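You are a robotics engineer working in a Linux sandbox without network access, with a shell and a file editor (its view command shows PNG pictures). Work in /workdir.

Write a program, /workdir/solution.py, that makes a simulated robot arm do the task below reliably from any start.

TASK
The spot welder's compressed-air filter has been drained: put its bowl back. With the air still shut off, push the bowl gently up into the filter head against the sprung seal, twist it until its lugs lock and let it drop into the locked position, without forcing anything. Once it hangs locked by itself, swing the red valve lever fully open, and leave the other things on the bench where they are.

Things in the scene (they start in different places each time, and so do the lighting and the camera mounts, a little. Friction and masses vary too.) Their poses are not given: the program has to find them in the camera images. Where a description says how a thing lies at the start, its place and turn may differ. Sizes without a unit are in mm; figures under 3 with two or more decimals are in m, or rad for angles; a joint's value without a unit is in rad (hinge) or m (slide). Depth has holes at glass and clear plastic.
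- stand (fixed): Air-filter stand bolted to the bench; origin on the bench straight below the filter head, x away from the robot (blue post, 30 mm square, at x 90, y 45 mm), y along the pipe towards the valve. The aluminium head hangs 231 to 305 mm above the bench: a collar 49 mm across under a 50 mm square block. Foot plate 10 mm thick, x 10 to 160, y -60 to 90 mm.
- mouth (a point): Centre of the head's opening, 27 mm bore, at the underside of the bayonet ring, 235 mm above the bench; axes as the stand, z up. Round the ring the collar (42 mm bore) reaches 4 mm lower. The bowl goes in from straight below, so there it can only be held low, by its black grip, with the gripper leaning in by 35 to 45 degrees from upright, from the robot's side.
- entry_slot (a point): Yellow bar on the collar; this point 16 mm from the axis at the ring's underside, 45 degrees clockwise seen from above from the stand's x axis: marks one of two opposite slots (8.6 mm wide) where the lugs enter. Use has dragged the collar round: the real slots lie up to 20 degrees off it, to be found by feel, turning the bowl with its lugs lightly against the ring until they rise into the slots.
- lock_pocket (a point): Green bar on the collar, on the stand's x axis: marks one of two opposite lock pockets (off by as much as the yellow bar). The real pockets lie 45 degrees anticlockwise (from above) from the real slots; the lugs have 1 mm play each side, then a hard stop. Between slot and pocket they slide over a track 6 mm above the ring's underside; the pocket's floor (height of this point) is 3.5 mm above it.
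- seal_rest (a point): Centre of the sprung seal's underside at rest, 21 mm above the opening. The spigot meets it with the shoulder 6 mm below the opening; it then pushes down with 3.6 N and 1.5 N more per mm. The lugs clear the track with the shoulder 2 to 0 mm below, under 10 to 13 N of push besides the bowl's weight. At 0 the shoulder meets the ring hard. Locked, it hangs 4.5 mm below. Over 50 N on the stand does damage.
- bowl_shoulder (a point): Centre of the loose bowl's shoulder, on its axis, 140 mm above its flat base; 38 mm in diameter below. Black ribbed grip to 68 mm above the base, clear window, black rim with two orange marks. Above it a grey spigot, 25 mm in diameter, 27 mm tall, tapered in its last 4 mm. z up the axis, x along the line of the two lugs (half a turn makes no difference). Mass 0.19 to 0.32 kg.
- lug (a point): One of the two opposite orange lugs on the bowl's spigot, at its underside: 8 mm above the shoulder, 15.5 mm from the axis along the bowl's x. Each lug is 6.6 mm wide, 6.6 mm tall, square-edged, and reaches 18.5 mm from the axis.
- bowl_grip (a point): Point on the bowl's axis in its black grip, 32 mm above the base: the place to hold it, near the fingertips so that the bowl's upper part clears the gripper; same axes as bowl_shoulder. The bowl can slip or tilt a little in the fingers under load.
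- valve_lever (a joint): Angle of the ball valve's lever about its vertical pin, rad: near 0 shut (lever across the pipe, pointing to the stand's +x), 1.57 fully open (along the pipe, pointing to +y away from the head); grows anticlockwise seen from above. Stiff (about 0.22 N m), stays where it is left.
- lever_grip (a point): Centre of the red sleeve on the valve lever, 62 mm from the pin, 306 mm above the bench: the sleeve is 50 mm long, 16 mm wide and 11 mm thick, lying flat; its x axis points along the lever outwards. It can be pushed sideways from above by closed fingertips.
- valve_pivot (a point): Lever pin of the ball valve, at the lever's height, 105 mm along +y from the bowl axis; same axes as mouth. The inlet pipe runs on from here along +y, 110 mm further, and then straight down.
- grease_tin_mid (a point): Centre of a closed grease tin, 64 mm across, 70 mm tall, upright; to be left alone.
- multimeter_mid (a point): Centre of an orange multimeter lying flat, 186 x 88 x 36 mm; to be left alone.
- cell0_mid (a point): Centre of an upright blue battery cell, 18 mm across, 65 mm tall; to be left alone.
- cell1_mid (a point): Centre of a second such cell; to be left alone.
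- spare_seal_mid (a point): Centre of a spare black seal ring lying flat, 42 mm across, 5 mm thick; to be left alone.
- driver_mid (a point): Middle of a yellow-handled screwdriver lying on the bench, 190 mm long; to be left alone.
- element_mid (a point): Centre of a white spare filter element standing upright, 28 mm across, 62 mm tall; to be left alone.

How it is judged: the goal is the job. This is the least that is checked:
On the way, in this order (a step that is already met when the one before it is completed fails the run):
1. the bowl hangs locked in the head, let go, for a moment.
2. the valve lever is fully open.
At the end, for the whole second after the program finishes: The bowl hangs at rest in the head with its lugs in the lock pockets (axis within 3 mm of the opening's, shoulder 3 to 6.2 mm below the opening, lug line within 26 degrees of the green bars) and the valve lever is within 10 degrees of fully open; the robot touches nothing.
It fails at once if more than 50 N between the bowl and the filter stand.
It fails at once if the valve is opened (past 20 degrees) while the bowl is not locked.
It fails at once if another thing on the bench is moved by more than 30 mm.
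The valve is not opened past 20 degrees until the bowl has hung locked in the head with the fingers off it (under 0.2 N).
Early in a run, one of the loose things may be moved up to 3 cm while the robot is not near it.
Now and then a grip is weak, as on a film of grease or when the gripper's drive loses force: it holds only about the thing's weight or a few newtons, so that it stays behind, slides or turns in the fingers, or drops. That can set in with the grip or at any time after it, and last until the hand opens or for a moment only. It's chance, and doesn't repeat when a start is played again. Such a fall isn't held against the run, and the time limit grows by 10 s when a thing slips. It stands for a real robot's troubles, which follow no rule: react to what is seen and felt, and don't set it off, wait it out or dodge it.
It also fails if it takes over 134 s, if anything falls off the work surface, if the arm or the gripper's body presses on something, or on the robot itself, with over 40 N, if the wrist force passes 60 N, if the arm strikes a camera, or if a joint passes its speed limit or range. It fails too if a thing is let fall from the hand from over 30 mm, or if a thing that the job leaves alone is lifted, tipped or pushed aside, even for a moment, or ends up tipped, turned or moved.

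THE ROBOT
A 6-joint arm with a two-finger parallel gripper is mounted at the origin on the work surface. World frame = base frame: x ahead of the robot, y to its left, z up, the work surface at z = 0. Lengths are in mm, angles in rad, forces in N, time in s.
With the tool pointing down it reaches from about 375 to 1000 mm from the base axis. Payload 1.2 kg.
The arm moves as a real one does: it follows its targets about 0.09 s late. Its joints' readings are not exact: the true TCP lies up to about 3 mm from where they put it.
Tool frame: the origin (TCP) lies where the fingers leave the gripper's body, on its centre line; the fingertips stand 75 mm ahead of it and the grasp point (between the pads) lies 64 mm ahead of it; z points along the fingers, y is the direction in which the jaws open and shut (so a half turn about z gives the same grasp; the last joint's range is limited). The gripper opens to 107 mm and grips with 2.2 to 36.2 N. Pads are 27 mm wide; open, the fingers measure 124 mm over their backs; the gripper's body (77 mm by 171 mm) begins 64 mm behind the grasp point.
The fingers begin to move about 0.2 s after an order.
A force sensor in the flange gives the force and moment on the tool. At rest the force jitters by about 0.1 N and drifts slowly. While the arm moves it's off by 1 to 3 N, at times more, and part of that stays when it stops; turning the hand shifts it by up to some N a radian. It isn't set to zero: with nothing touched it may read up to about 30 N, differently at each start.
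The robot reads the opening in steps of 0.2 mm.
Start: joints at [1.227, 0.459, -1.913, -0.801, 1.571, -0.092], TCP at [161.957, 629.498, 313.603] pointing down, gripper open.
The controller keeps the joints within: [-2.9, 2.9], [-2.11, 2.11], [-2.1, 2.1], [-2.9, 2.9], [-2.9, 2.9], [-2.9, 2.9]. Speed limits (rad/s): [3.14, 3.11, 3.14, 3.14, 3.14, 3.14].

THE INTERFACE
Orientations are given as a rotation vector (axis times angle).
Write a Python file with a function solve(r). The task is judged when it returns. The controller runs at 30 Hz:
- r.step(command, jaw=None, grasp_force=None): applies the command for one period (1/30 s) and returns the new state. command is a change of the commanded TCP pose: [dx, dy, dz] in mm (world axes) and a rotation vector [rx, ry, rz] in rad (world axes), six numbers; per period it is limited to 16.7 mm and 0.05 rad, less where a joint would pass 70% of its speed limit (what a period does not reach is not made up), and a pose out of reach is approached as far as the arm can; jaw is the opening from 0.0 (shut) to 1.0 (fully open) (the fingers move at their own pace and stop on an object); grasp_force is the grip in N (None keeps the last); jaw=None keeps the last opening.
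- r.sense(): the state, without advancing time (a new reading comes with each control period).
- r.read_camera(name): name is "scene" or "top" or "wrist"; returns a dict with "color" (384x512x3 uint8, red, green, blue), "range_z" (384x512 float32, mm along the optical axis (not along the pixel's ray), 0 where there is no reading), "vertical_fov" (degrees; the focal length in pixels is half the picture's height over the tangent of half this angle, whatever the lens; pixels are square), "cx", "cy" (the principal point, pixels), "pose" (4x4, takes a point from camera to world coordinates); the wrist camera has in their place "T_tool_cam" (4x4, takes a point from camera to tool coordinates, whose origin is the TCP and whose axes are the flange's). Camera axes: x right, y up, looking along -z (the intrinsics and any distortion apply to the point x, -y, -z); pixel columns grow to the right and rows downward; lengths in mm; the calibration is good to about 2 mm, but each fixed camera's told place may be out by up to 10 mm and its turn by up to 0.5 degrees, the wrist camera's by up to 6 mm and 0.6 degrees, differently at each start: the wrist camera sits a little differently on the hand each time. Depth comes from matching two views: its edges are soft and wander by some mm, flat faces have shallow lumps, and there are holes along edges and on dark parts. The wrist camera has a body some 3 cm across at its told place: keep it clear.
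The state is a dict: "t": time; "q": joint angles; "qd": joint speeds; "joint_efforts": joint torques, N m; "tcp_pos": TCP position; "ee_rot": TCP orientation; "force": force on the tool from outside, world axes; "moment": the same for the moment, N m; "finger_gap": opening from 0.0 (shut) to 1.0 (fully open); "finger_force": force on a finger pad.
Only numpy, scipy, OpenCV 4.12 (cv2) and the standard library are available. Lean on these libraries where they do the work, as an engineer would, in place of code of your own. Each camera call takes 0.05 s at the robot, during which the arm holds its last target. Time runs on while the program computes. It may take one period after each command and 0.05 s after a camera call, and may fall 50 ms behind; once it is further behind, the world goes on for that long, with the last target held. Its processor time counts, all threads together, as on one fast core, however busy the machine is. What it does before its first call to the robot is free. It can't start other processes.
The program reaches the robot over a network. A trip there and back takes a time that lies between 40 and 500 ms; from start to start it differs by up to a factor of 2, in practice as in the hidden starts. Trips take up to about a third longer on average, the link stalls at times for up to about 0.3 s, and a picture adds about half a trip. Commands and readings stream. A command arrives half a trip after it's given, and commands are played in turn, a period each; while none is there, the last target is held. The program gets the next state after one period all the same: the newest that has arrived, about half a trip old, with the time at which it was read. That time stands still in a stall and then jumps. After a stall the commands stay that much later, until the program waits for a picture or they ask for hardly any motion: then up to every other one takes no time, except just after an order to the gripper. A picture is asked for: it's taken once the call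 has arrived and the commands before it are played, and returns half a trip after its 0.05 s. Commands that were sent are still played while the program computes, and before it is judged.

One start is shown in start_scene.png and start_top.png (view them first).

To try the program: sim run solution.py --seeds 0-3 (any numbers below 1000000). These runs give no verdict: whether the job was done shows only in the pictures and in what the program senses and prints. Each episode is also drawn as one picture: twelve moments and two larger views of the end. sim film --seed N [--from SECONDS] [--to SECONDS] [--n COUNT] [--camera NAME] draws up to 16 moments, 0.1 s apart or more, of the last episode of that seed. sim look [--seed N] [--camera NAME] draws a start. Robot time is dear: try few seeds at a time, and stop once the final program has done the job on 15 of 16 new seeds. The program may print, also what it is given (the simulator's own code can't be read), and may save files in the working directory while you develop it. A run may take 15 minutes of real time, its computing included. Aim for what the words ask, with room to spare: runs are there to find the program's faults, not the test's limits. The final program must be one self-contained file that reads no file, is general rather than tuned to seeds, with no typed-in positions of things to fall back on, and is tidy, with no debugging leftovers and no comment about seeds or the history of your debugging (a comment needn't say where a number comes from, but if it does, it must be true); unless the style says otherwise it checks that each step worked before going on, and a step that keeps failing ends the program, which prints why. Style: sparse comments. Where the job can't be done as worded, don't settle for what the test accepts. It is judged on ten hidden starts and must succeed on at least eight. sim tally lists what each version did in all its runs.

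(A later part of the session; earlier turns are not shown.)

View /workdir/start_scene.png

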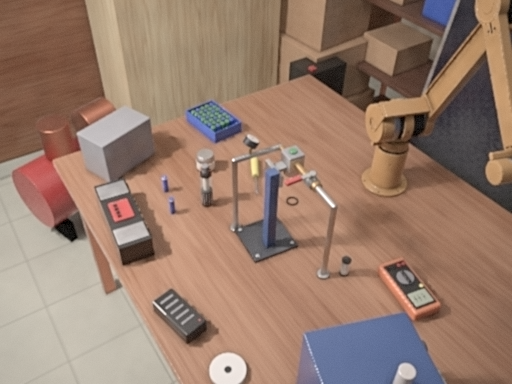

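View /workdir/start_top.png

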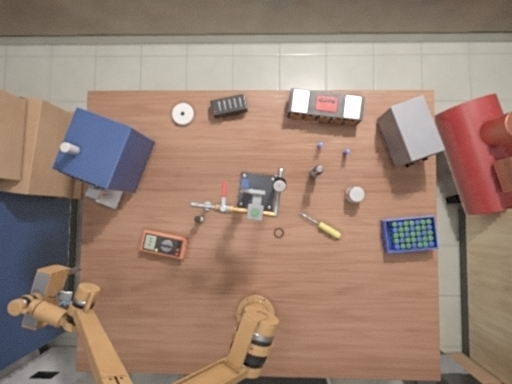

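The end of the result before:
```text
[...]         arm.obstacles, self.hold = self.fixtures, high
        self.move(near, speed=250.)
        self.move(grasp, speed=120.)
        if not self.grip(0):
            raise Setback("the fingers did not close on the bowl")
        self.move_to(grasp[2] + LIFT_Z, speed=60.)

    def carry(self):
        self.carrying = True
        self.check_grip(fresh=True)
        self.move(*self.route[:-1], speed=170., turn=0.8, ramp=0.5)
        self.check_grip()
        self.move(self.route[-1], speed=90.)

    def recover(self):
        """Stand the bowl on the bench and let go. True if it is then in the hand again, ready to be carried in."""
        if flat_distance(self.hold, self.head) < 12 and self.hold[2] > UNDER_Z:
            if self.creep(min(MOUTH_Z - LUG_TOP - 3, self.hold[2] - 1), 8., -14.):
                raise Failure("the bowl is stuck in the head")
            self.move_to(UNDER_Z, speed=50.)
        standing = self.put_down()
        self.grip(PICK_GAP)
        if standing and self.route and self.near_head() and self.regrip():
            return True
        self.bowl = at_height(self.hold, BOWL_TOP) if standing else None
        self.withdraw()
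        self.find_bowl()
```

```bash
cd /workdir && sed -n 900,1170p solution.py; cat devwrap.py; cat synth.py; sim tally | tail -30
```

View /workdir/pics/film_56_101.png

View /workdir/pics/film_56_103.png

View /workdir/pics/film_56_104.png

```text
        self.find_bowl()
        return False

    def regrip(self):
        """So near the head the bowl cannot be seen from above; its lugs are taken to be as they were in the hand."""
        seen = see_grip(self.arm.picture(), self.hold)
        if seen is None or abs(seen[2]) > 3 * DEG:
            return False
        grasp = hold_at(shifted(self.hold, self.offset_bias - seen[1]), 0,
                        self.hold[3] - self.search_from + self.gripped_for)
        low, under = shifted(grasp, up=UNDER_Z), self.route[-1]
        if route_clearance([self.hold, grasp, low], self.spheres(), 4) < 4:
            return False
        for via in (hold_at(low, UNDER_Z, under[3]), (low + under) / 2, hold_at(under, UNDER_Z, low[3])):
            if route_clearance([low, via, under], self.spheres(), 4, 0) >= 4:
                self.move(grasp, speed=80., turn=0.8)
                self.grip(0)
                self.move_to(LIFT_Z, speed=60.)
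                self.route, self.gripped_for = [low, via, under], self.search_from
                return True
        return False

    def put_down(self):
        """Lower the bowl on to the nearest free spot; False if it is no longer between the fingers."""
        view = self.arm.picture()
        seen = see_grip(view, self.hold)
        if seen is None:
            self.lower_to_bench(0, 7.)
            return False
        on_bench_already = seen[0] < NEAR_BENCH
        spot = self.hold if on_bench_already and not self.near_head() else self.free_spot(view)
        if not np.allclose(spot, self.hold):
            if on_bench_already:
                # It has slid down where the hand cannot follow: grip it afresh, high up, to move it.
                self.grip(2 * BOWL_R + 10)
                self.grip(0)
                self.move_to(self.hold[2] + 20, speed=50.)
            self.move(hold_at(spot, self.hold[2], spot[3]), speed=110., turn=0.8)
            seen = see_grip(self.arm.picture(), self.hold)
            if seen is None:
                self.lower_to_bench(0, 7.)
                return False
        landing = max(self.hold[2] - seen[0] + self.sight_bias, 0)
        if seen[0] > NEAR_BENCH:
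            self.move_to(landing + 4, speed=70.)
        self.lower_to_bench(landing - 2, 4.)
        return True

    def lower_to_bench(self, z, speed):
        """Go down towards z until what is in the fingers touches."""
        empty = self.arm.state["finger_gap"] * FULL_GAP < 10
        if empty or route_clearance([self.hold, hold_at(self.hold, z, self.hold[3])], self.spheres(), 3) < 3:
            return
        self.tare()
        while self.hold[2] > z and self.push() > -4:
            self.set_hold(shifted(self.hold, up=0 if self.arm.stalled() else -speed * DT))

    def near_head(self):
        return flat_distance(self.hold, self.head) < 110

    def free_spot(self, view):
        """The nearest hold under which the bench is bare and the hand can go down."""
        points = view.cloud()
        raised_or_black = (points[..., 2] > 7) | (view.val < 60) & (view.sat < 70)
        things = points[(points[..., 2] < 12) & raised_or_black & view.smooth()]
        things = np.vstack([things[flat_distance(things, self.hold) > BOWL_R + 3][::3], self.clutter[:, :3]])
        spheres, here = self.spheres(), self.hold
        for radius, turn, side in product((0, 45, 70, 100), (0, 25, 50, 75), (0, 35, -35, 70, 105, -70, 180)):
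            spot = shifted(here, radius, direction=self.yaw + side * DEG) + [0, 0, 0, turn * DEG]
            to_foot_plate = to_box(((spot[:3] - self.head) @ rz(self.yaw))[None, :2], (75, 75), (85, 15))[0]
            if to_foot_plate < BOWL_R + 6 or (flat_distance(things, spot) < BOWL_R + 8).sum() > 3:
                continue
            if route_clearance([here, spot, hold_at(spot, 0, spot[3])], spheres, 6) >= 6:
                return spot
        raise Failure("there is no free spot to put the bowl down")

    # Fitting

    def fit(self):
        self.enter_bore()
        slot = self.find_slot()
        self.check_grip()
        self.tare()
        if not self.creep(MOUTH_Z - SHOULDER + 0.5, 2.8, 2.2) or self.hold[2] < MOUTH_Z - SHOULDER - 11:
            raise Setback("the spigot does not meet the seal")
        self.say("the lugs are in the slots")
        self.touch, self.carrying = self.hold, False
        self.lock(slot + LOCK_TURN)

    def enter_bore(self):
        """Raise the spigot into the bore, trying round about if it meets the ring."""
        centre = self.hold.copy()
        tip_at_ring = MOUTH_Z - BOWL_TOP
        self.move_to(tip_at_ring - 3, speed=30.)
        self.tare()
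        self.sag += (self.hold - self.measured())[:3]
        for offset in [np.zeros(3)] + [3.5 * heading(centre[3] + a * DEG) for a in (90, 270, 0, 180)]:
            self.move(hold_at(centre[:3] + offset, self.hold[2], centre[3]), speed=20., ramp=0.1)
            if not self.creep(tip_at_ring + 10.5, 3.2, 5., yielding=True) or self.hold[2] > tip_at_ring + 8.5:
                return
            self.say("the spigot met the ring")
            self.move_to(tip_at_ring - 2, speed=20., ramp=0.1)
            self.check_grip()
        raise Setback("the spigot does not enter the bore")

    def find_slot(self):
        """Turn with the lugs lightly on the ring until they rise; returns the azimuth of the slots."""
        start, nominal = self.hold[3], MOUTH_Z - LUG_TOP
        if not self.creep(nominal + 5.4, 1.6, 3., yielding=True):
            return start + 2 * DEG
        ring = self.height()
        whole = start + SEARCH_FROM + SEARCH_SPAN - self.search_from + 5 * DEG
        last = min(whole, self.azimuths[1] - ON_TRACK_TURN)
        sweeps = [(1, last)] if last < whole else [(1, last), (-1, max(start - 12 * DEG, self.azimuths[0]))]
        for sign, end in sweeps:
            pressing, deadline = False, self.arm.state["t"] + 18
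            while sign * (end - self.hold[3]) > 0:
                push, (z, azimuth) = self.push(), self.measured()[2:]
                if push > 25 or z > nominal + 7 or self.arm.state["t"] > deadline:
                    raise Setback("the lugs do not run lightly on the ring")
                if pressing and push < 2.3 or z > ring + 1.3:
                    slot = azimuth + sign * 3.5 * DEG
                    self.move_to(azimuth=slot, turn=0.3, ramp=0.1)
                    if not self.creep(ring + 2.6, 2., 6.):
                        return slot
                    pressing, ring = False, self.height()
                    continue
                pressing = pressing or push > 4.5
                if push > 4:
                    ring += 0.05 * (z - ring)
                step = [0, 0, np.clip((LIGHT_PUSH - push) * 0.11, -1.5, 0.6), sign * pressing * 7.5 * DEG]
                self.set_hold(self.hold + np.multiply(step, 0 if self.arm.stalled() else DT))
            self.check_grip()
        # Where the arm cannot sweep the whole range with one grip, the next grip goes on from here.
        self.search_from = self.search_from + last - start - 6 * DEG if last < whole - 5 * DEG else SEARCH_FROM
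        raise Setback("no slot was felt")

    def lock(self, goal):
        """Push against the seal, twist, let the lugs down and let go; go on from there if they are on the track."""
        for _ in range(6):
            self.creep(self.seal() + OVER_TRACK, 3., 19.)
            self.rest(0.5)
            reached = self.twist(min(goal, self.azimuths[1])) if self.push(5) > 7 else self.hold[3]
            completed = goal - reached < 5 * DEG
            level = self.let_down(pull=2. if completed else 6.)
            # After a full twist the pocket is the likelier of the two rests.
            if level < (IN_POCKET + ON_TRACK) / 2 + (0.2 if completed else -0.5):
                return
            self.say("the lugs rest on the track: twisting on with a new grip")
            remaining = max(goal - reached, 6 * DEG)
            self.move_to(azimuth=max(min(self.hold[3], self.azimuths[1] - remaining), self.azimuths[0]), turn=0.8)
            self.move_to(self.seal() + ON_TRACK, speed=20., ramp=0.1)
            self.rest(0.4)
            self.tare()
            self.zero[2] -= BOWL_WEIGHT
            self.grip(0)
            goal = self.hold[3] + remaining
        raise Failure("the lugs do not drop into their pockets")

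    def let_down(self, pull):
        """Lower the hand, let go only if the bowl then hangs, and return its height above the seal's rest."""
        seal = self.seal()
        for _ in range(3):
            held_back = self.creep(seal - 4.5, 1.7, -pull)
            felt, seen = self.hold[2] - seal + 0.3, self.seen_height() - seal
            if not held_back or felt < seen + 2:
                break
        if not max(-0.8, felt - 2) < seen < OVER_TRACK + 2:
            raise Setback("the lugs did not catch")
        self.grip(PICK_GAP)
        self.rest(0.4)
        seen = self.seen_height() - seal
        if not -2 < seen < OVER_TRACK + 2:
            raise Setback("the bowl did not stay in the head")
        return (seen + felt) / 2 if held_back and abs(seen - felt) < 2 else seen

    def seal(self):
        """Height of the hold, at its present azimuth, at which the spigot touches the seal."""
        return self.touch[2] - SIDE_DRIFT * (np.sin(self.hold[3] - bearing(self.head))
                                             - np.sin(self.touch[3] - bearing(self.head)))

    def twist(self, goal):
        """Turn towards the goal, slowly at both ends; returns the azimuth up to which the bowl came along."""
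        arm, start, depth, arrived = self.arm, self.hold[3], self.hold[2] - self.seal(), None
        while self.push() > 5.5 and self.reading("moment")[2] > self.reading("moment", 45)[2] - 0.6:
            left = goal - self.hold[3]
            rate = np.clip(2 * (min(self.hold[3] - start, left) - 2 * DEG), 6 * DEG, 16 * DEG)
            if arm.stalled():
                rate = 0
            else:
                depth += 0.15 * (np.clip(self.push(), 10.5, 13.5) - self.push()) * DT
                depth = np.clip(depth, ON_TRACK + 0.2, OVER_TRACK + 0.8)
            trim = self.trim[2]
            self.set_hold(hold_at(self.hold, self.seal() + depth, self.hold[3] + min(left, rate * DT)))
            # The trim must not work against the push.
            if (self.trim[2] - trim) * (self.push() - 12) > 0 and abs(self.push() - 12) > 1:
                self.trim[2] = trim
            if left < 1e-6:
                arrived = arrived or arm.state["t"]
                if self.measured()[3] > goal - 0.7 * DEG or arm.state["t"] > arrived + 1.2:
                    return goal
        reached = self.measured()[3]
        if self.push() > 5.5:
            self.move_to(azimuth=reached - 1.5 * DEG, turn=0.4, ramp=0.1)
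        self.rest(0.7)
        return reached

    def withdraw(self):
        route = exit_route(shifted(self.hold, up=-7 * self.in_head()), self.yaw, self.spheres())
        if route is None:
            raise Failure("no free way to back off from the bowl")
        self.move(*route[:2], speed=150., turn=0.8)
        self.move(route[2], speed=250.)
        self.move(route[3])

    # The valve

    def lever_pose(self, angle, rise=0.):
        """Closed fingertips against the clockwise side of the sleeve, with the lever at this angle."""
        R = tool(bearing(self.pivot), self.lever_lean)
        R = R @ rz(bearing(heading(self.yaw + angle) @ R * [-1, -1, 1]))
        return self.pivot + rz(self.yaw + angle) @ [58, -16.5, rise] - 67 * R[:, 2], R

    def open_valve(self):
        arm = self.arm
        self.pivot = at_height(self.head + rz(self.yaw) @ [0, 105, 0], self.head[2] - CAP_Z + LEVER_Z)
        seen = [see_lever(s[0], self.pivot, self.yaw) for s in self.cap_sightings]
        angle = self.lever_angle() if None in seen else np.mean(seen)
        for self.lever_lean in np.arange(0.3, 0.7, 0.05):
            if all(reachable(*self.lever_pose(a, 65)) for a in (-0.2, 0.3, 0.8, 1.6)):
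                break
        arm.wait(DT, jaw=0., grasp_force=10.)
        for _ in range(3):
            self.swing_lever(angle)
            angle = self.lever_angle()
            self.say(f"valve lever at {angle / DEG:.0f} deg")
            if angle > 87 * DEG:
                return
        raise Failure("the valve lever does not open fully")

    def lever_angle(self):
        target = self.pivot + 50 * heading(self.yaw + 1.1)
        for azimuth in self.yaw + np.array([0.6, -0.2]):
            angle = see_lever(self.arm.look(target, [azimuth, azimuth - 0.4], 0.4, 250, 0.4), self.pivot, self.yaw)
            if angle is not None:
                return angle
        raise Failure("the valve lever is not seen")

    def swing_lever(self, angle):
        arm, start = self.arm, angle - 8 * DEG
        arm.travel(*self.lever_pose(start, 50))
        arm.line(*self.lever_pose(start), speed=90.)
        angle = max(start, 85 * DEG)
        arm.follow(lambda k: self.lever_pose(start + k * (angle - start)), speed=45.)
        arm.settle()
        before = self.reading("force", 5)
        while angle < 93 * DEG and (before - self.reading("force")) @ heading(self.yaw + np.pi) < 4:
            angle += 0 if arm.stalled() else 2.2 * DEG * DT
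            arm.send(*self.lever_pose(angle))
        arm.line(*self.lever_pose(angle - 7 * DEG), speed=60., ramp=0.15)
        arm.line(*self.lever_pose(angle - 7 * DEG, 55), speed=150.)


def solve(r):
    job = Job(r)
    try:
        job.run()
        job.say("done: the bowl is locked and the valve is open")
    except Failure as reason:
        job.say(f"stopped: {reason}")
    job.arm.wait(0.3)

import pickle as _pk, time as _tm, traceback as _tb
class _Log:
    def __init__(s,r): s.r=r;s.states=[];s.pics=[];s.cmds=[]
    def sense(s): return s.r.sense()
    def step(s,c,**k):
        st=s.r.step(c,**k);s.states.append(st);s.cmds.append((np.array(c),k));return st
    def read_camera(s,n):
        c=s.r.read_camera(n);s.pics.append((n,len(s.states),c));return c
_solve=solve
def solve(r):
    np.set_printoptions(precision=2,suppress=True,linewidth=160)
    L=_Log(r)
    try:_solve(L)
    except Exception:_tb.print_exc(file=__import__('sys').stdout)
    tag=int(abs(L.pics[0][2]['pose'][0,3]*1000))%100000
    print('log',tag,'t',L.states[-1]['t'])
    _pk.dump((L.states,L.cmds,L.pics),open(f'/workdir/d/log_{tag}.pkl','wb'))
from solution import *
import time,collections,sys
rng=np.random.default_rng(int(sys.argv[1]));np.set_printoptions(precision=0,suppress=True);cnt=collections.Counter();T=[]
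class FA(Arm):
    def __init__(s):s.p,s.R=forward(FLIPPED)
    def follow(s,path,**k):s.p,s.R=path(1.)
    def picture(s):return inverse(s.p,s.R)
for it in range(60):
    r=rng.uniform(420,650);be=rng.uniform(-8,19)*DEG;yaw=rng.uniform(-13,12)*DEG;h=r*heading(be)+CAP_Z*UP
    while 1:
        b=np.array([rng.uniform(385,620),rng.uniform(-480,-120),163]);l=(b-h)@rz(yaw)
        if -680<l[1]<-160:break
    lug=rng.uniform(-95,-5)*DEG;st=stand_spheres(h,yaw)
    while 1:
        t=np.array([rng.uniform(400,620),rng.uniform(-400,-100),0])
        if flat_distance(t,b)>95 and ((t-h)@rz(yaw))[1]<-140:break
    pts=np.array([[t[0]+x,t[1]+y,70] for x in range(-32,33,3) for y in range(-32,33,3) if x*x+y*y<1024],float)
    cl=clutter_spheres([pts],b,h);stage='look';d=f'r{r:.0f} be{be/DEG:.0f} yaw{yaw/DEG:.0f} bowl{b[:2]} loc{l[:2]} lug{lug/DEG:.0f} tin{(t-b)[:2]}'
    try:
        A=FA();A.obstacles=st
        for side,lean in((-.55,.55),(.75,.7)):A.look(h,[bearing(h)+side],lean,225,lean+.22)
        for sg in(1,-1):A.look(b,bearing(b)+sg*np.array([.85,.6,.35,.1]),.12,220,0)
        stage='plan';t0=time.time();p=plan_fitting(b,lug-SEARCH_FROM,h,yaw,st,cl)
        if p is None:
            stage='turn';g,tu=plan_turn(b,lug-SEARCH_FROM,h,yaw,st,cl);cnt['turned']+=1;assert exit_route(hold_at(tu,28,tu[3]),yaw,np.vstack([st,cl])),'exit'
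            p=plan_fitting(b,lug-SEARCH_FROM+tu[3]-g[3],h,yaw,st,cl)
        T.append(time.time()-t0);stage='pick';A.obstacles=np.vstack([st,rod(at_height(b,0),at_height(b,150),19)]);A.travel(*hold_pose(pick_route(p[0])[0]))
        ps=p[1][-1][3];cnt['narrow']+=p[2][1]-ps<62*DEG;cnt['regrasp']+=p[2][1]-ps<58*DEG
        for dz in(48,62,90):
            stage='exit';e=exit_route(hold_at(h,83,min(ps+dz*DEG,p[2][1])),yaw,np.vstack([st,cl]));assert e
            stage='lever';A.p,A.R=hold_pose(e[-1]);A.obstacles=st;j=Job.__new__(Job);j.yaw=yaw;j.pivot=at_height(h+rz(yaw)@[0,105,0],306)
            for j.lever_lean in np.arange(.3,.7,.05):
                if all(reachable(*j.lever_pose(a,65)) for a in(-.2,.3,.8,1.6)):break
            assert all(reachable(*j.lever_pose(a)) for a in(-.2,.3,.8,1.6))
            A.travel(*j.lever_pose(-.14,50));A.p,A.R=j.lever_pose(1.45,55);stage='leverlook'
            A.look(j.pivot+50*heading(yaw+1.2),yaw+np.array([.6,.2]),.4,250,.4)
        cnt['ok']+=1
    except (Failure,AssertionError) as e:print(stage,e,d)
print(cnt,np.max(T).round(1))
versions 1-6: 22 runs
version 7, dev.py: 4 runs, on seeds 1,3,5-6; peak wrist force 26 N, highest fall 0 mm, largest shift of a thing to be left alone 0 mm
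version 8, dev.py: 6 runs, on seeds 3-4,7-10; peak wrist force 29 N, highest fall 0 mm, largest shift of a thing to be left alone 0 mm
version 9, t1.py: 1 runs, on seeds 9; peak wrist force 19 N, highest fall 0 mm, largest shift of a thing to be left alone 0 mm
version 10, t2.py: 1 runs, on seeds 11; peak wrist force 2 N, highest fall 0 mm, largest shift of a thing to be left alone 0 mm
version 11, t3.py: 1 runs, on seeds 12; peak wrist force 2 N, highest fall 0 mm, largest shift of a thing to be left alone 0 mm
version 12, t4.py: 1 runs, on seeds 13; peak wrist force 13 N, highest fall 62 mm, largest shift of a thing to be left alone 0 mm
version 13, t2.py: 1 runs, on seeds 11; peak wrist force 22 N, highest fall 0 mm, largest shift of a thing to be left alone 0 mm
version 14, t3.py: 1 runs, on seeds 12; peak wrist force 21 N, highest fall 0 mm, largest shift of a thing to be left alone 0 mm
version 15, t4.py: 1 runs, on seeds 13; peak wrist force 19 N, highest fall 0 mm, largest shift of a thing to be left alone 0 mm
version 16, t5.py: 1 runs, on seeds 14; peak wrist force 21 N, highest fall 0 mm, largest shift of a thing to be left alone 0 mm
version 17, dev.py: 6 runs, on seeds 15-20; peak wrist force 32 N, highest fall 0 mm, largest shift of a thing to be left alone 0 mm
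version 18, solution.py as it stands: 10 runs, on seeds 14-15,100-107; peak wrist force 23 N, highest fall 0 mm, largest shift of a thing to be left alone 0 mm
```

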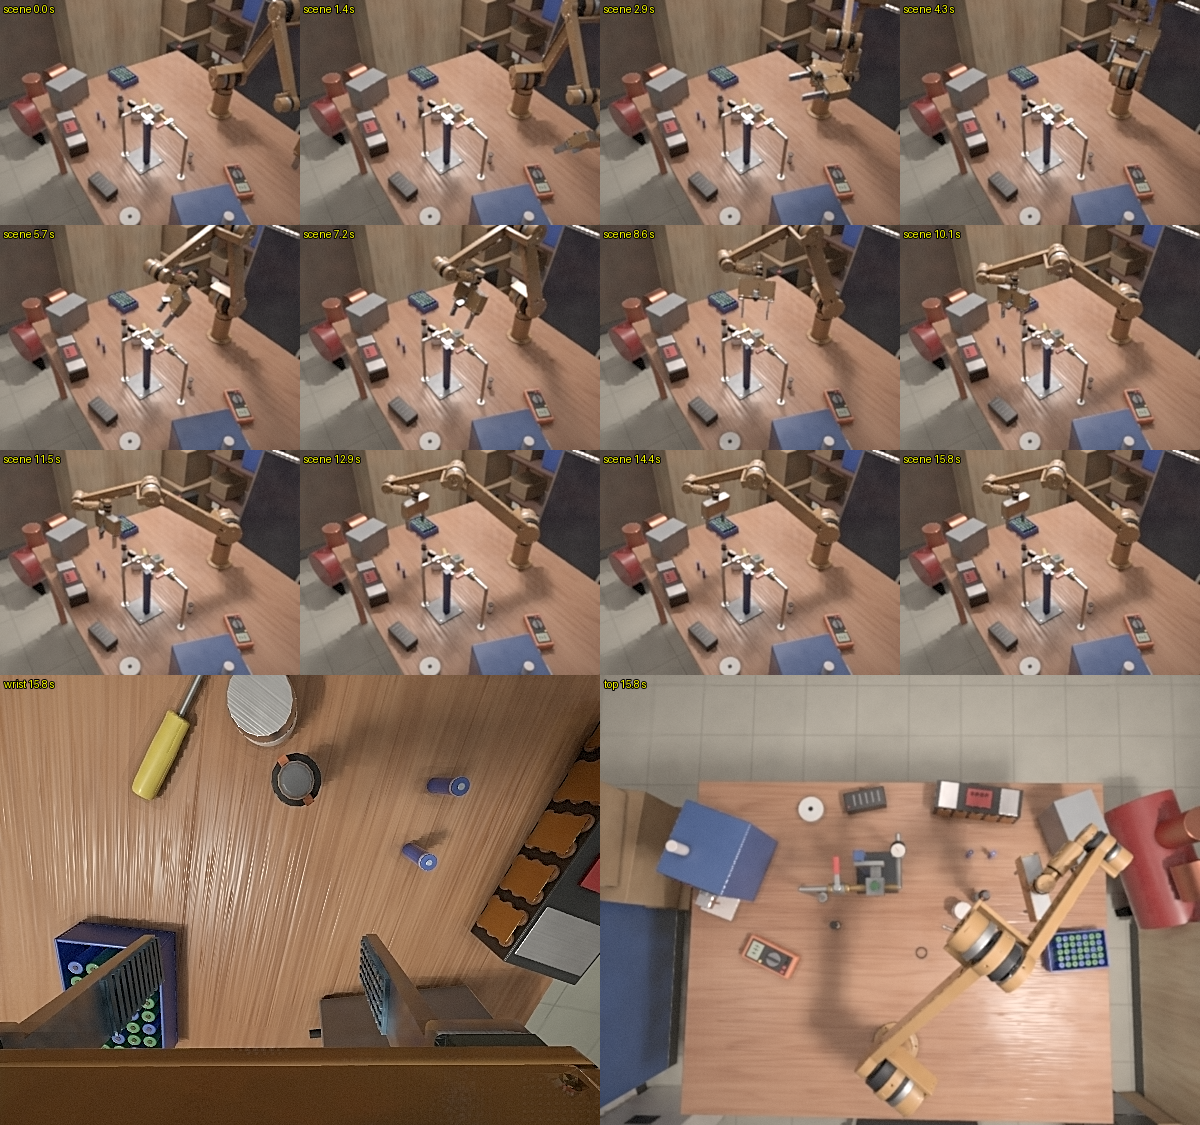

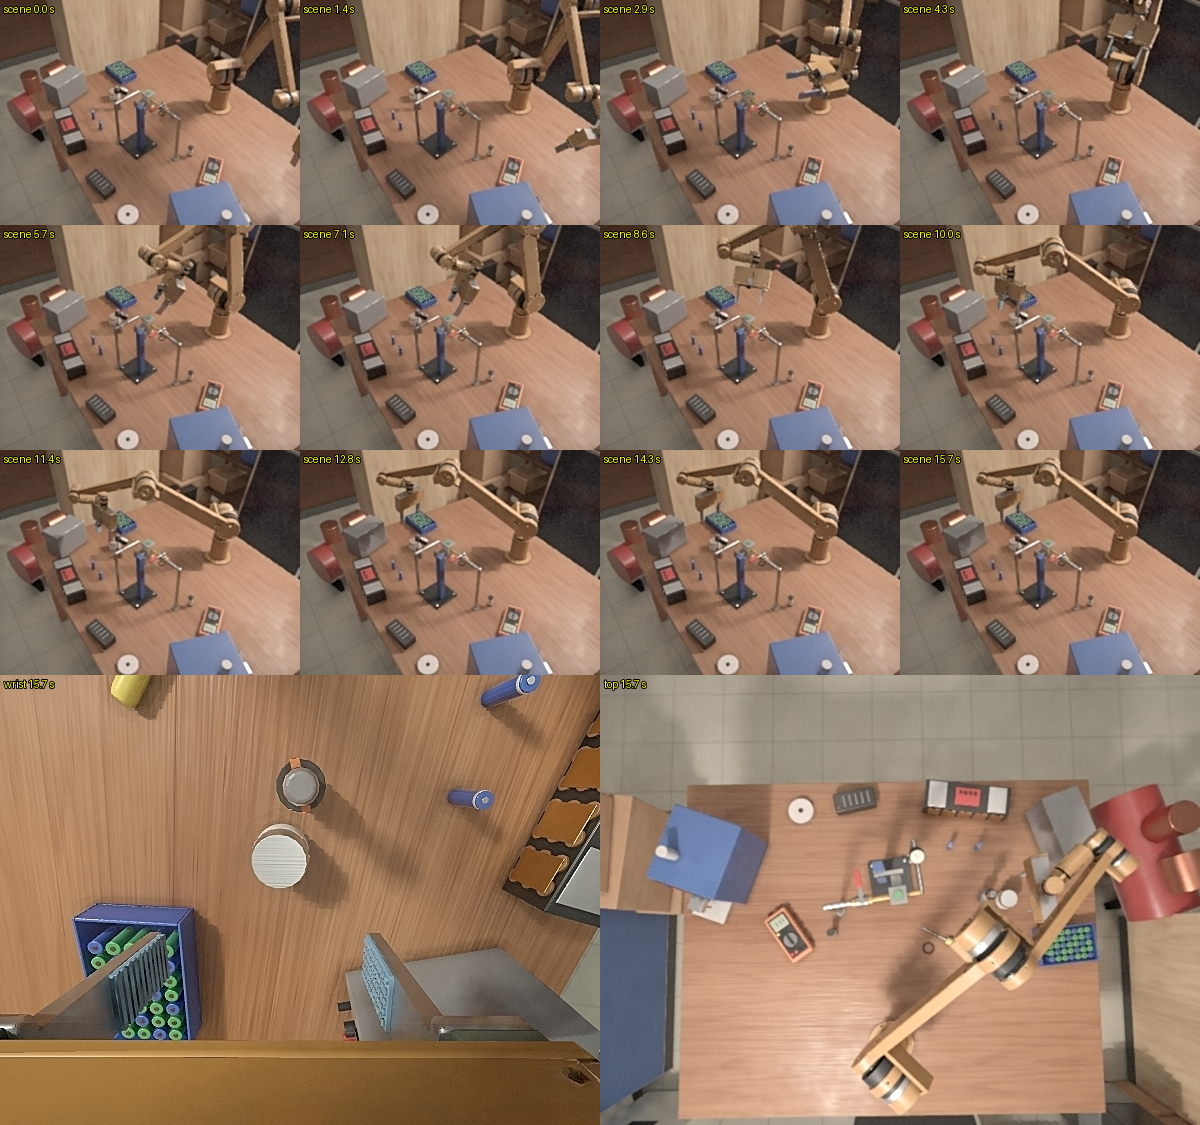

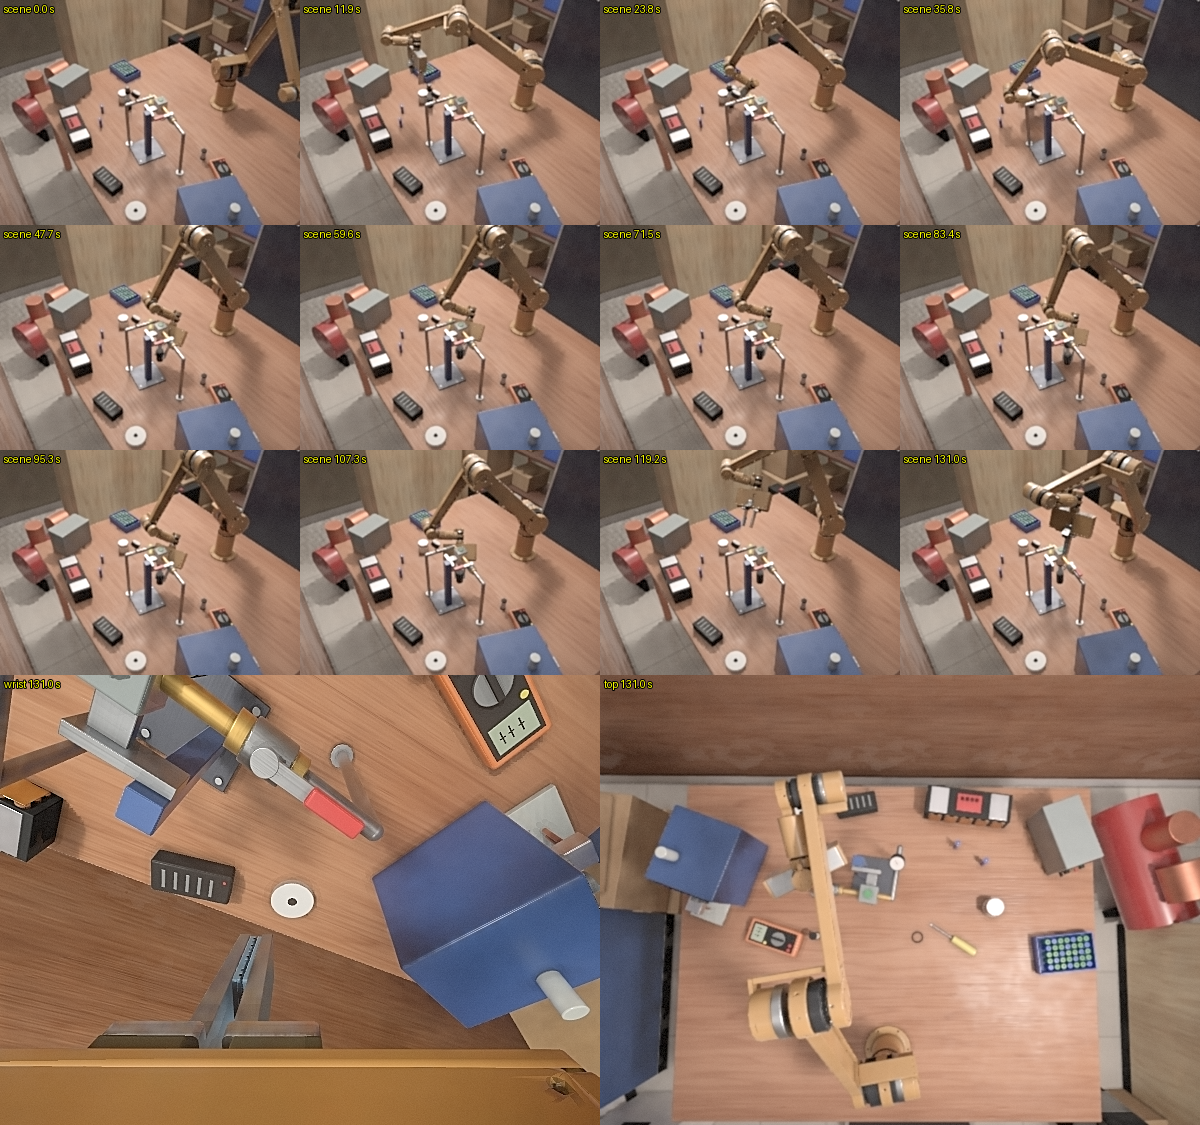

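```bash
cd /workdir && cp solution.py sol_v18.py && cat > devplan.py <<'E'

_pf=plan_fitting
def plan_fitting(*a):
    import pickle
    if not hasattr(_pf,'n'):
        _pf.n=1;pickle.dump(a,open(f'/workdir/d/plan_{int(a[0][0])}_{int(-a[0][1])}.pkl','wb'))
    return _pf(*a)
E
cat solution.py devplan.py devwrap.py > dev.py && sim run dev.py --seeds 101,103,104 2>&1 | grep -v drawn; ls d/plan*; cat pl.py
```

```bash
cd /workdir && time sim look --seed 200 --camera top; ls pics | tail -5; python3 -c "
import cv2,glob
for f in glob.glob('pics/*200*'):print(f,cv2.imread(f).shape)"
```

```text
seed 101: ran (15.65 s, 0.33 s of it while the program computed)
  peaks (forces smoothed over 0.04 s; joint_speed as a share of its limit): {'wrist_N': 2.12, 'joint_speed': 0.51}
  printed:
      13.4 s  head at [527.8  53.3], turned 2 deg; bowl at [ 518.  -286.5], lugs at -43 deg
      13.4 s  stopped: there is no free way to grasp the bowl and carry it to the head
    log 5429 t 14.0583
seed 103: ran (15.53 s, 0.31 s of it while the program computed)
  peaks (forces smoothed over 0.04 s; joint_speed as a share of its limit): {'wrist_N': 2.12, 'joint_speed': 0.51}
  printed:
      13.3 s  head at [503.  -36.9], turned 8 deg; bowl at [ 513.1 -338.9], lugs at -67 deg
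      13.3 s  stopped: there is no free way to grasp the bowl and carry it to the head
    log 11964 t 13.8583
seed 104: ran (91.37 s, 0.87 s of it while the program computed)
  peaks (forces smoothed over 0.04 s; joint_speed as a share of its limit): {'wrist_N': 20.8, 'joint_speed': 0.54}
  printed:
      13.6 s  head at [522.3  48.6], turned -8 deg; bowl at [ 489.5 -303.3], lugs at -69 deg
      20.4 s  the bowl had to be turned on the bench: taking a new grip
      32.3 s  head at [522.2  48.9], turned -8 deg; bowl at [ 488.5 -302.3], lugs at -23 deg
      61.1 s  the lugs are in the slots
      76.1 s  the bowl hangs locked
      89.4 s  valve lever at 90 deg
      89.4 s  done: the bowl is locked and the valve is open
    log 25027 t 89.675
3 run
d/plan_489_303.pkl
d/plan_513_338.pkl
d/plan_517_286.pkl
from core import *
import pickle,sys
np.set_printoptions(precision=2,suppress=True,linewidth=170)
def load(t):return pickle.load(open(f'/workdir/d/log_{t}.pkl','rb'))
def plot(t,series,W=1800,Hh=170):
    out=[]
    for name,ys in series:
        ys=np.array(ys).reshape(len(t),-1);im=np.full((Hh,W,3),255,'uint8');lo,hi=ys.min(),ys.max()+1e-9
        X=lambda a:(60+(a-t[0])/(t[-1]-t[0])*(W-70));Y=lambda y:Hh-12-(y-lo)/(hi-lo)*(Hh-24)
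        for a in np.arange(np.ceil(t[0]),t[-1]):cv2.line(im,(int(X(a)),0),(int(X(a)),Hh),(225,225,225));cv2.putText(im,f'{a:.0f}',(int(X(a)),Hh-1),0,.35,(0,0,0))
        for y in np.linspace(lo,hi,5):cv2.line(im,(60,int(Y(y))),(W,int(Y(y))),(225,225,225));cv2.putText(im,f'{y:.2f}',(0,int(Y(y))+4),0,.4,(0,0,0))
        for k in range(ys.shape[1]):cv2.polylines(im,[np.c_[X(t),Y(ys[:,k])].astype('i4')],False,[(0,0,255),(0,160,0),(255,0,0)][k])
        cv2.putText(im,name,(70,14),0,.5,(0,0,0));out.append(im)
    return np.vstack(out)
def graph(tag,t0,t1,lean=45*DEG):
    S=[s for s in load(tag)[0] if t0<=s['t']<=t1];t=np.array([s['t'] for s in S]);g=lambda k:np.array([s[k] for s in S])
    R=np.array([rotmat(s['ee_rot']) for s in S]);az=np.arctan2(R[:,1,2],R[:,0,2])
    G=tool(0,lean).T@(-hold_pose(np.zeros(4))[0]);B=g('tcp_pos')+R@G
    F=g('force');M=g('moment');Ft=np.einsum('nji,nj->ni',R,F);Mt=np.einsum('nji,nj->ni',R,M)
    Rz=np.array([rz(a) for a in az]);Fh=np.einsum('nji,nj->ni',Rz,F);Mh=np.einsum('nji,nj->ni',Rz,M);Fh-=Fh[:8].mean(0);Mh-=Mh[:8].mean(0)
    return plot(t,[('z',B[:,2]),('xy',B[:,:2]-B[0,:2]),('az',az/DEG),('F heading frame',Fh),('M heading',Mh),('Mz',Mh[:,2])])
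if __name__=='__main__':
    a=sys.argv[1:];cv2.imwrite('m.png',np.vstack([graph(a[i],float(a[i+1]),float(a[i+2])) for i in range(0,len(a),3)]))
```

```text
picture: /workdir/pics/look_7.png
look_6.png
look_7.png
part_0_13.png
part_1_15.png
part_2_15.png

real	0m4.955s
user	0m0.076s
sys	0m0.029s
```

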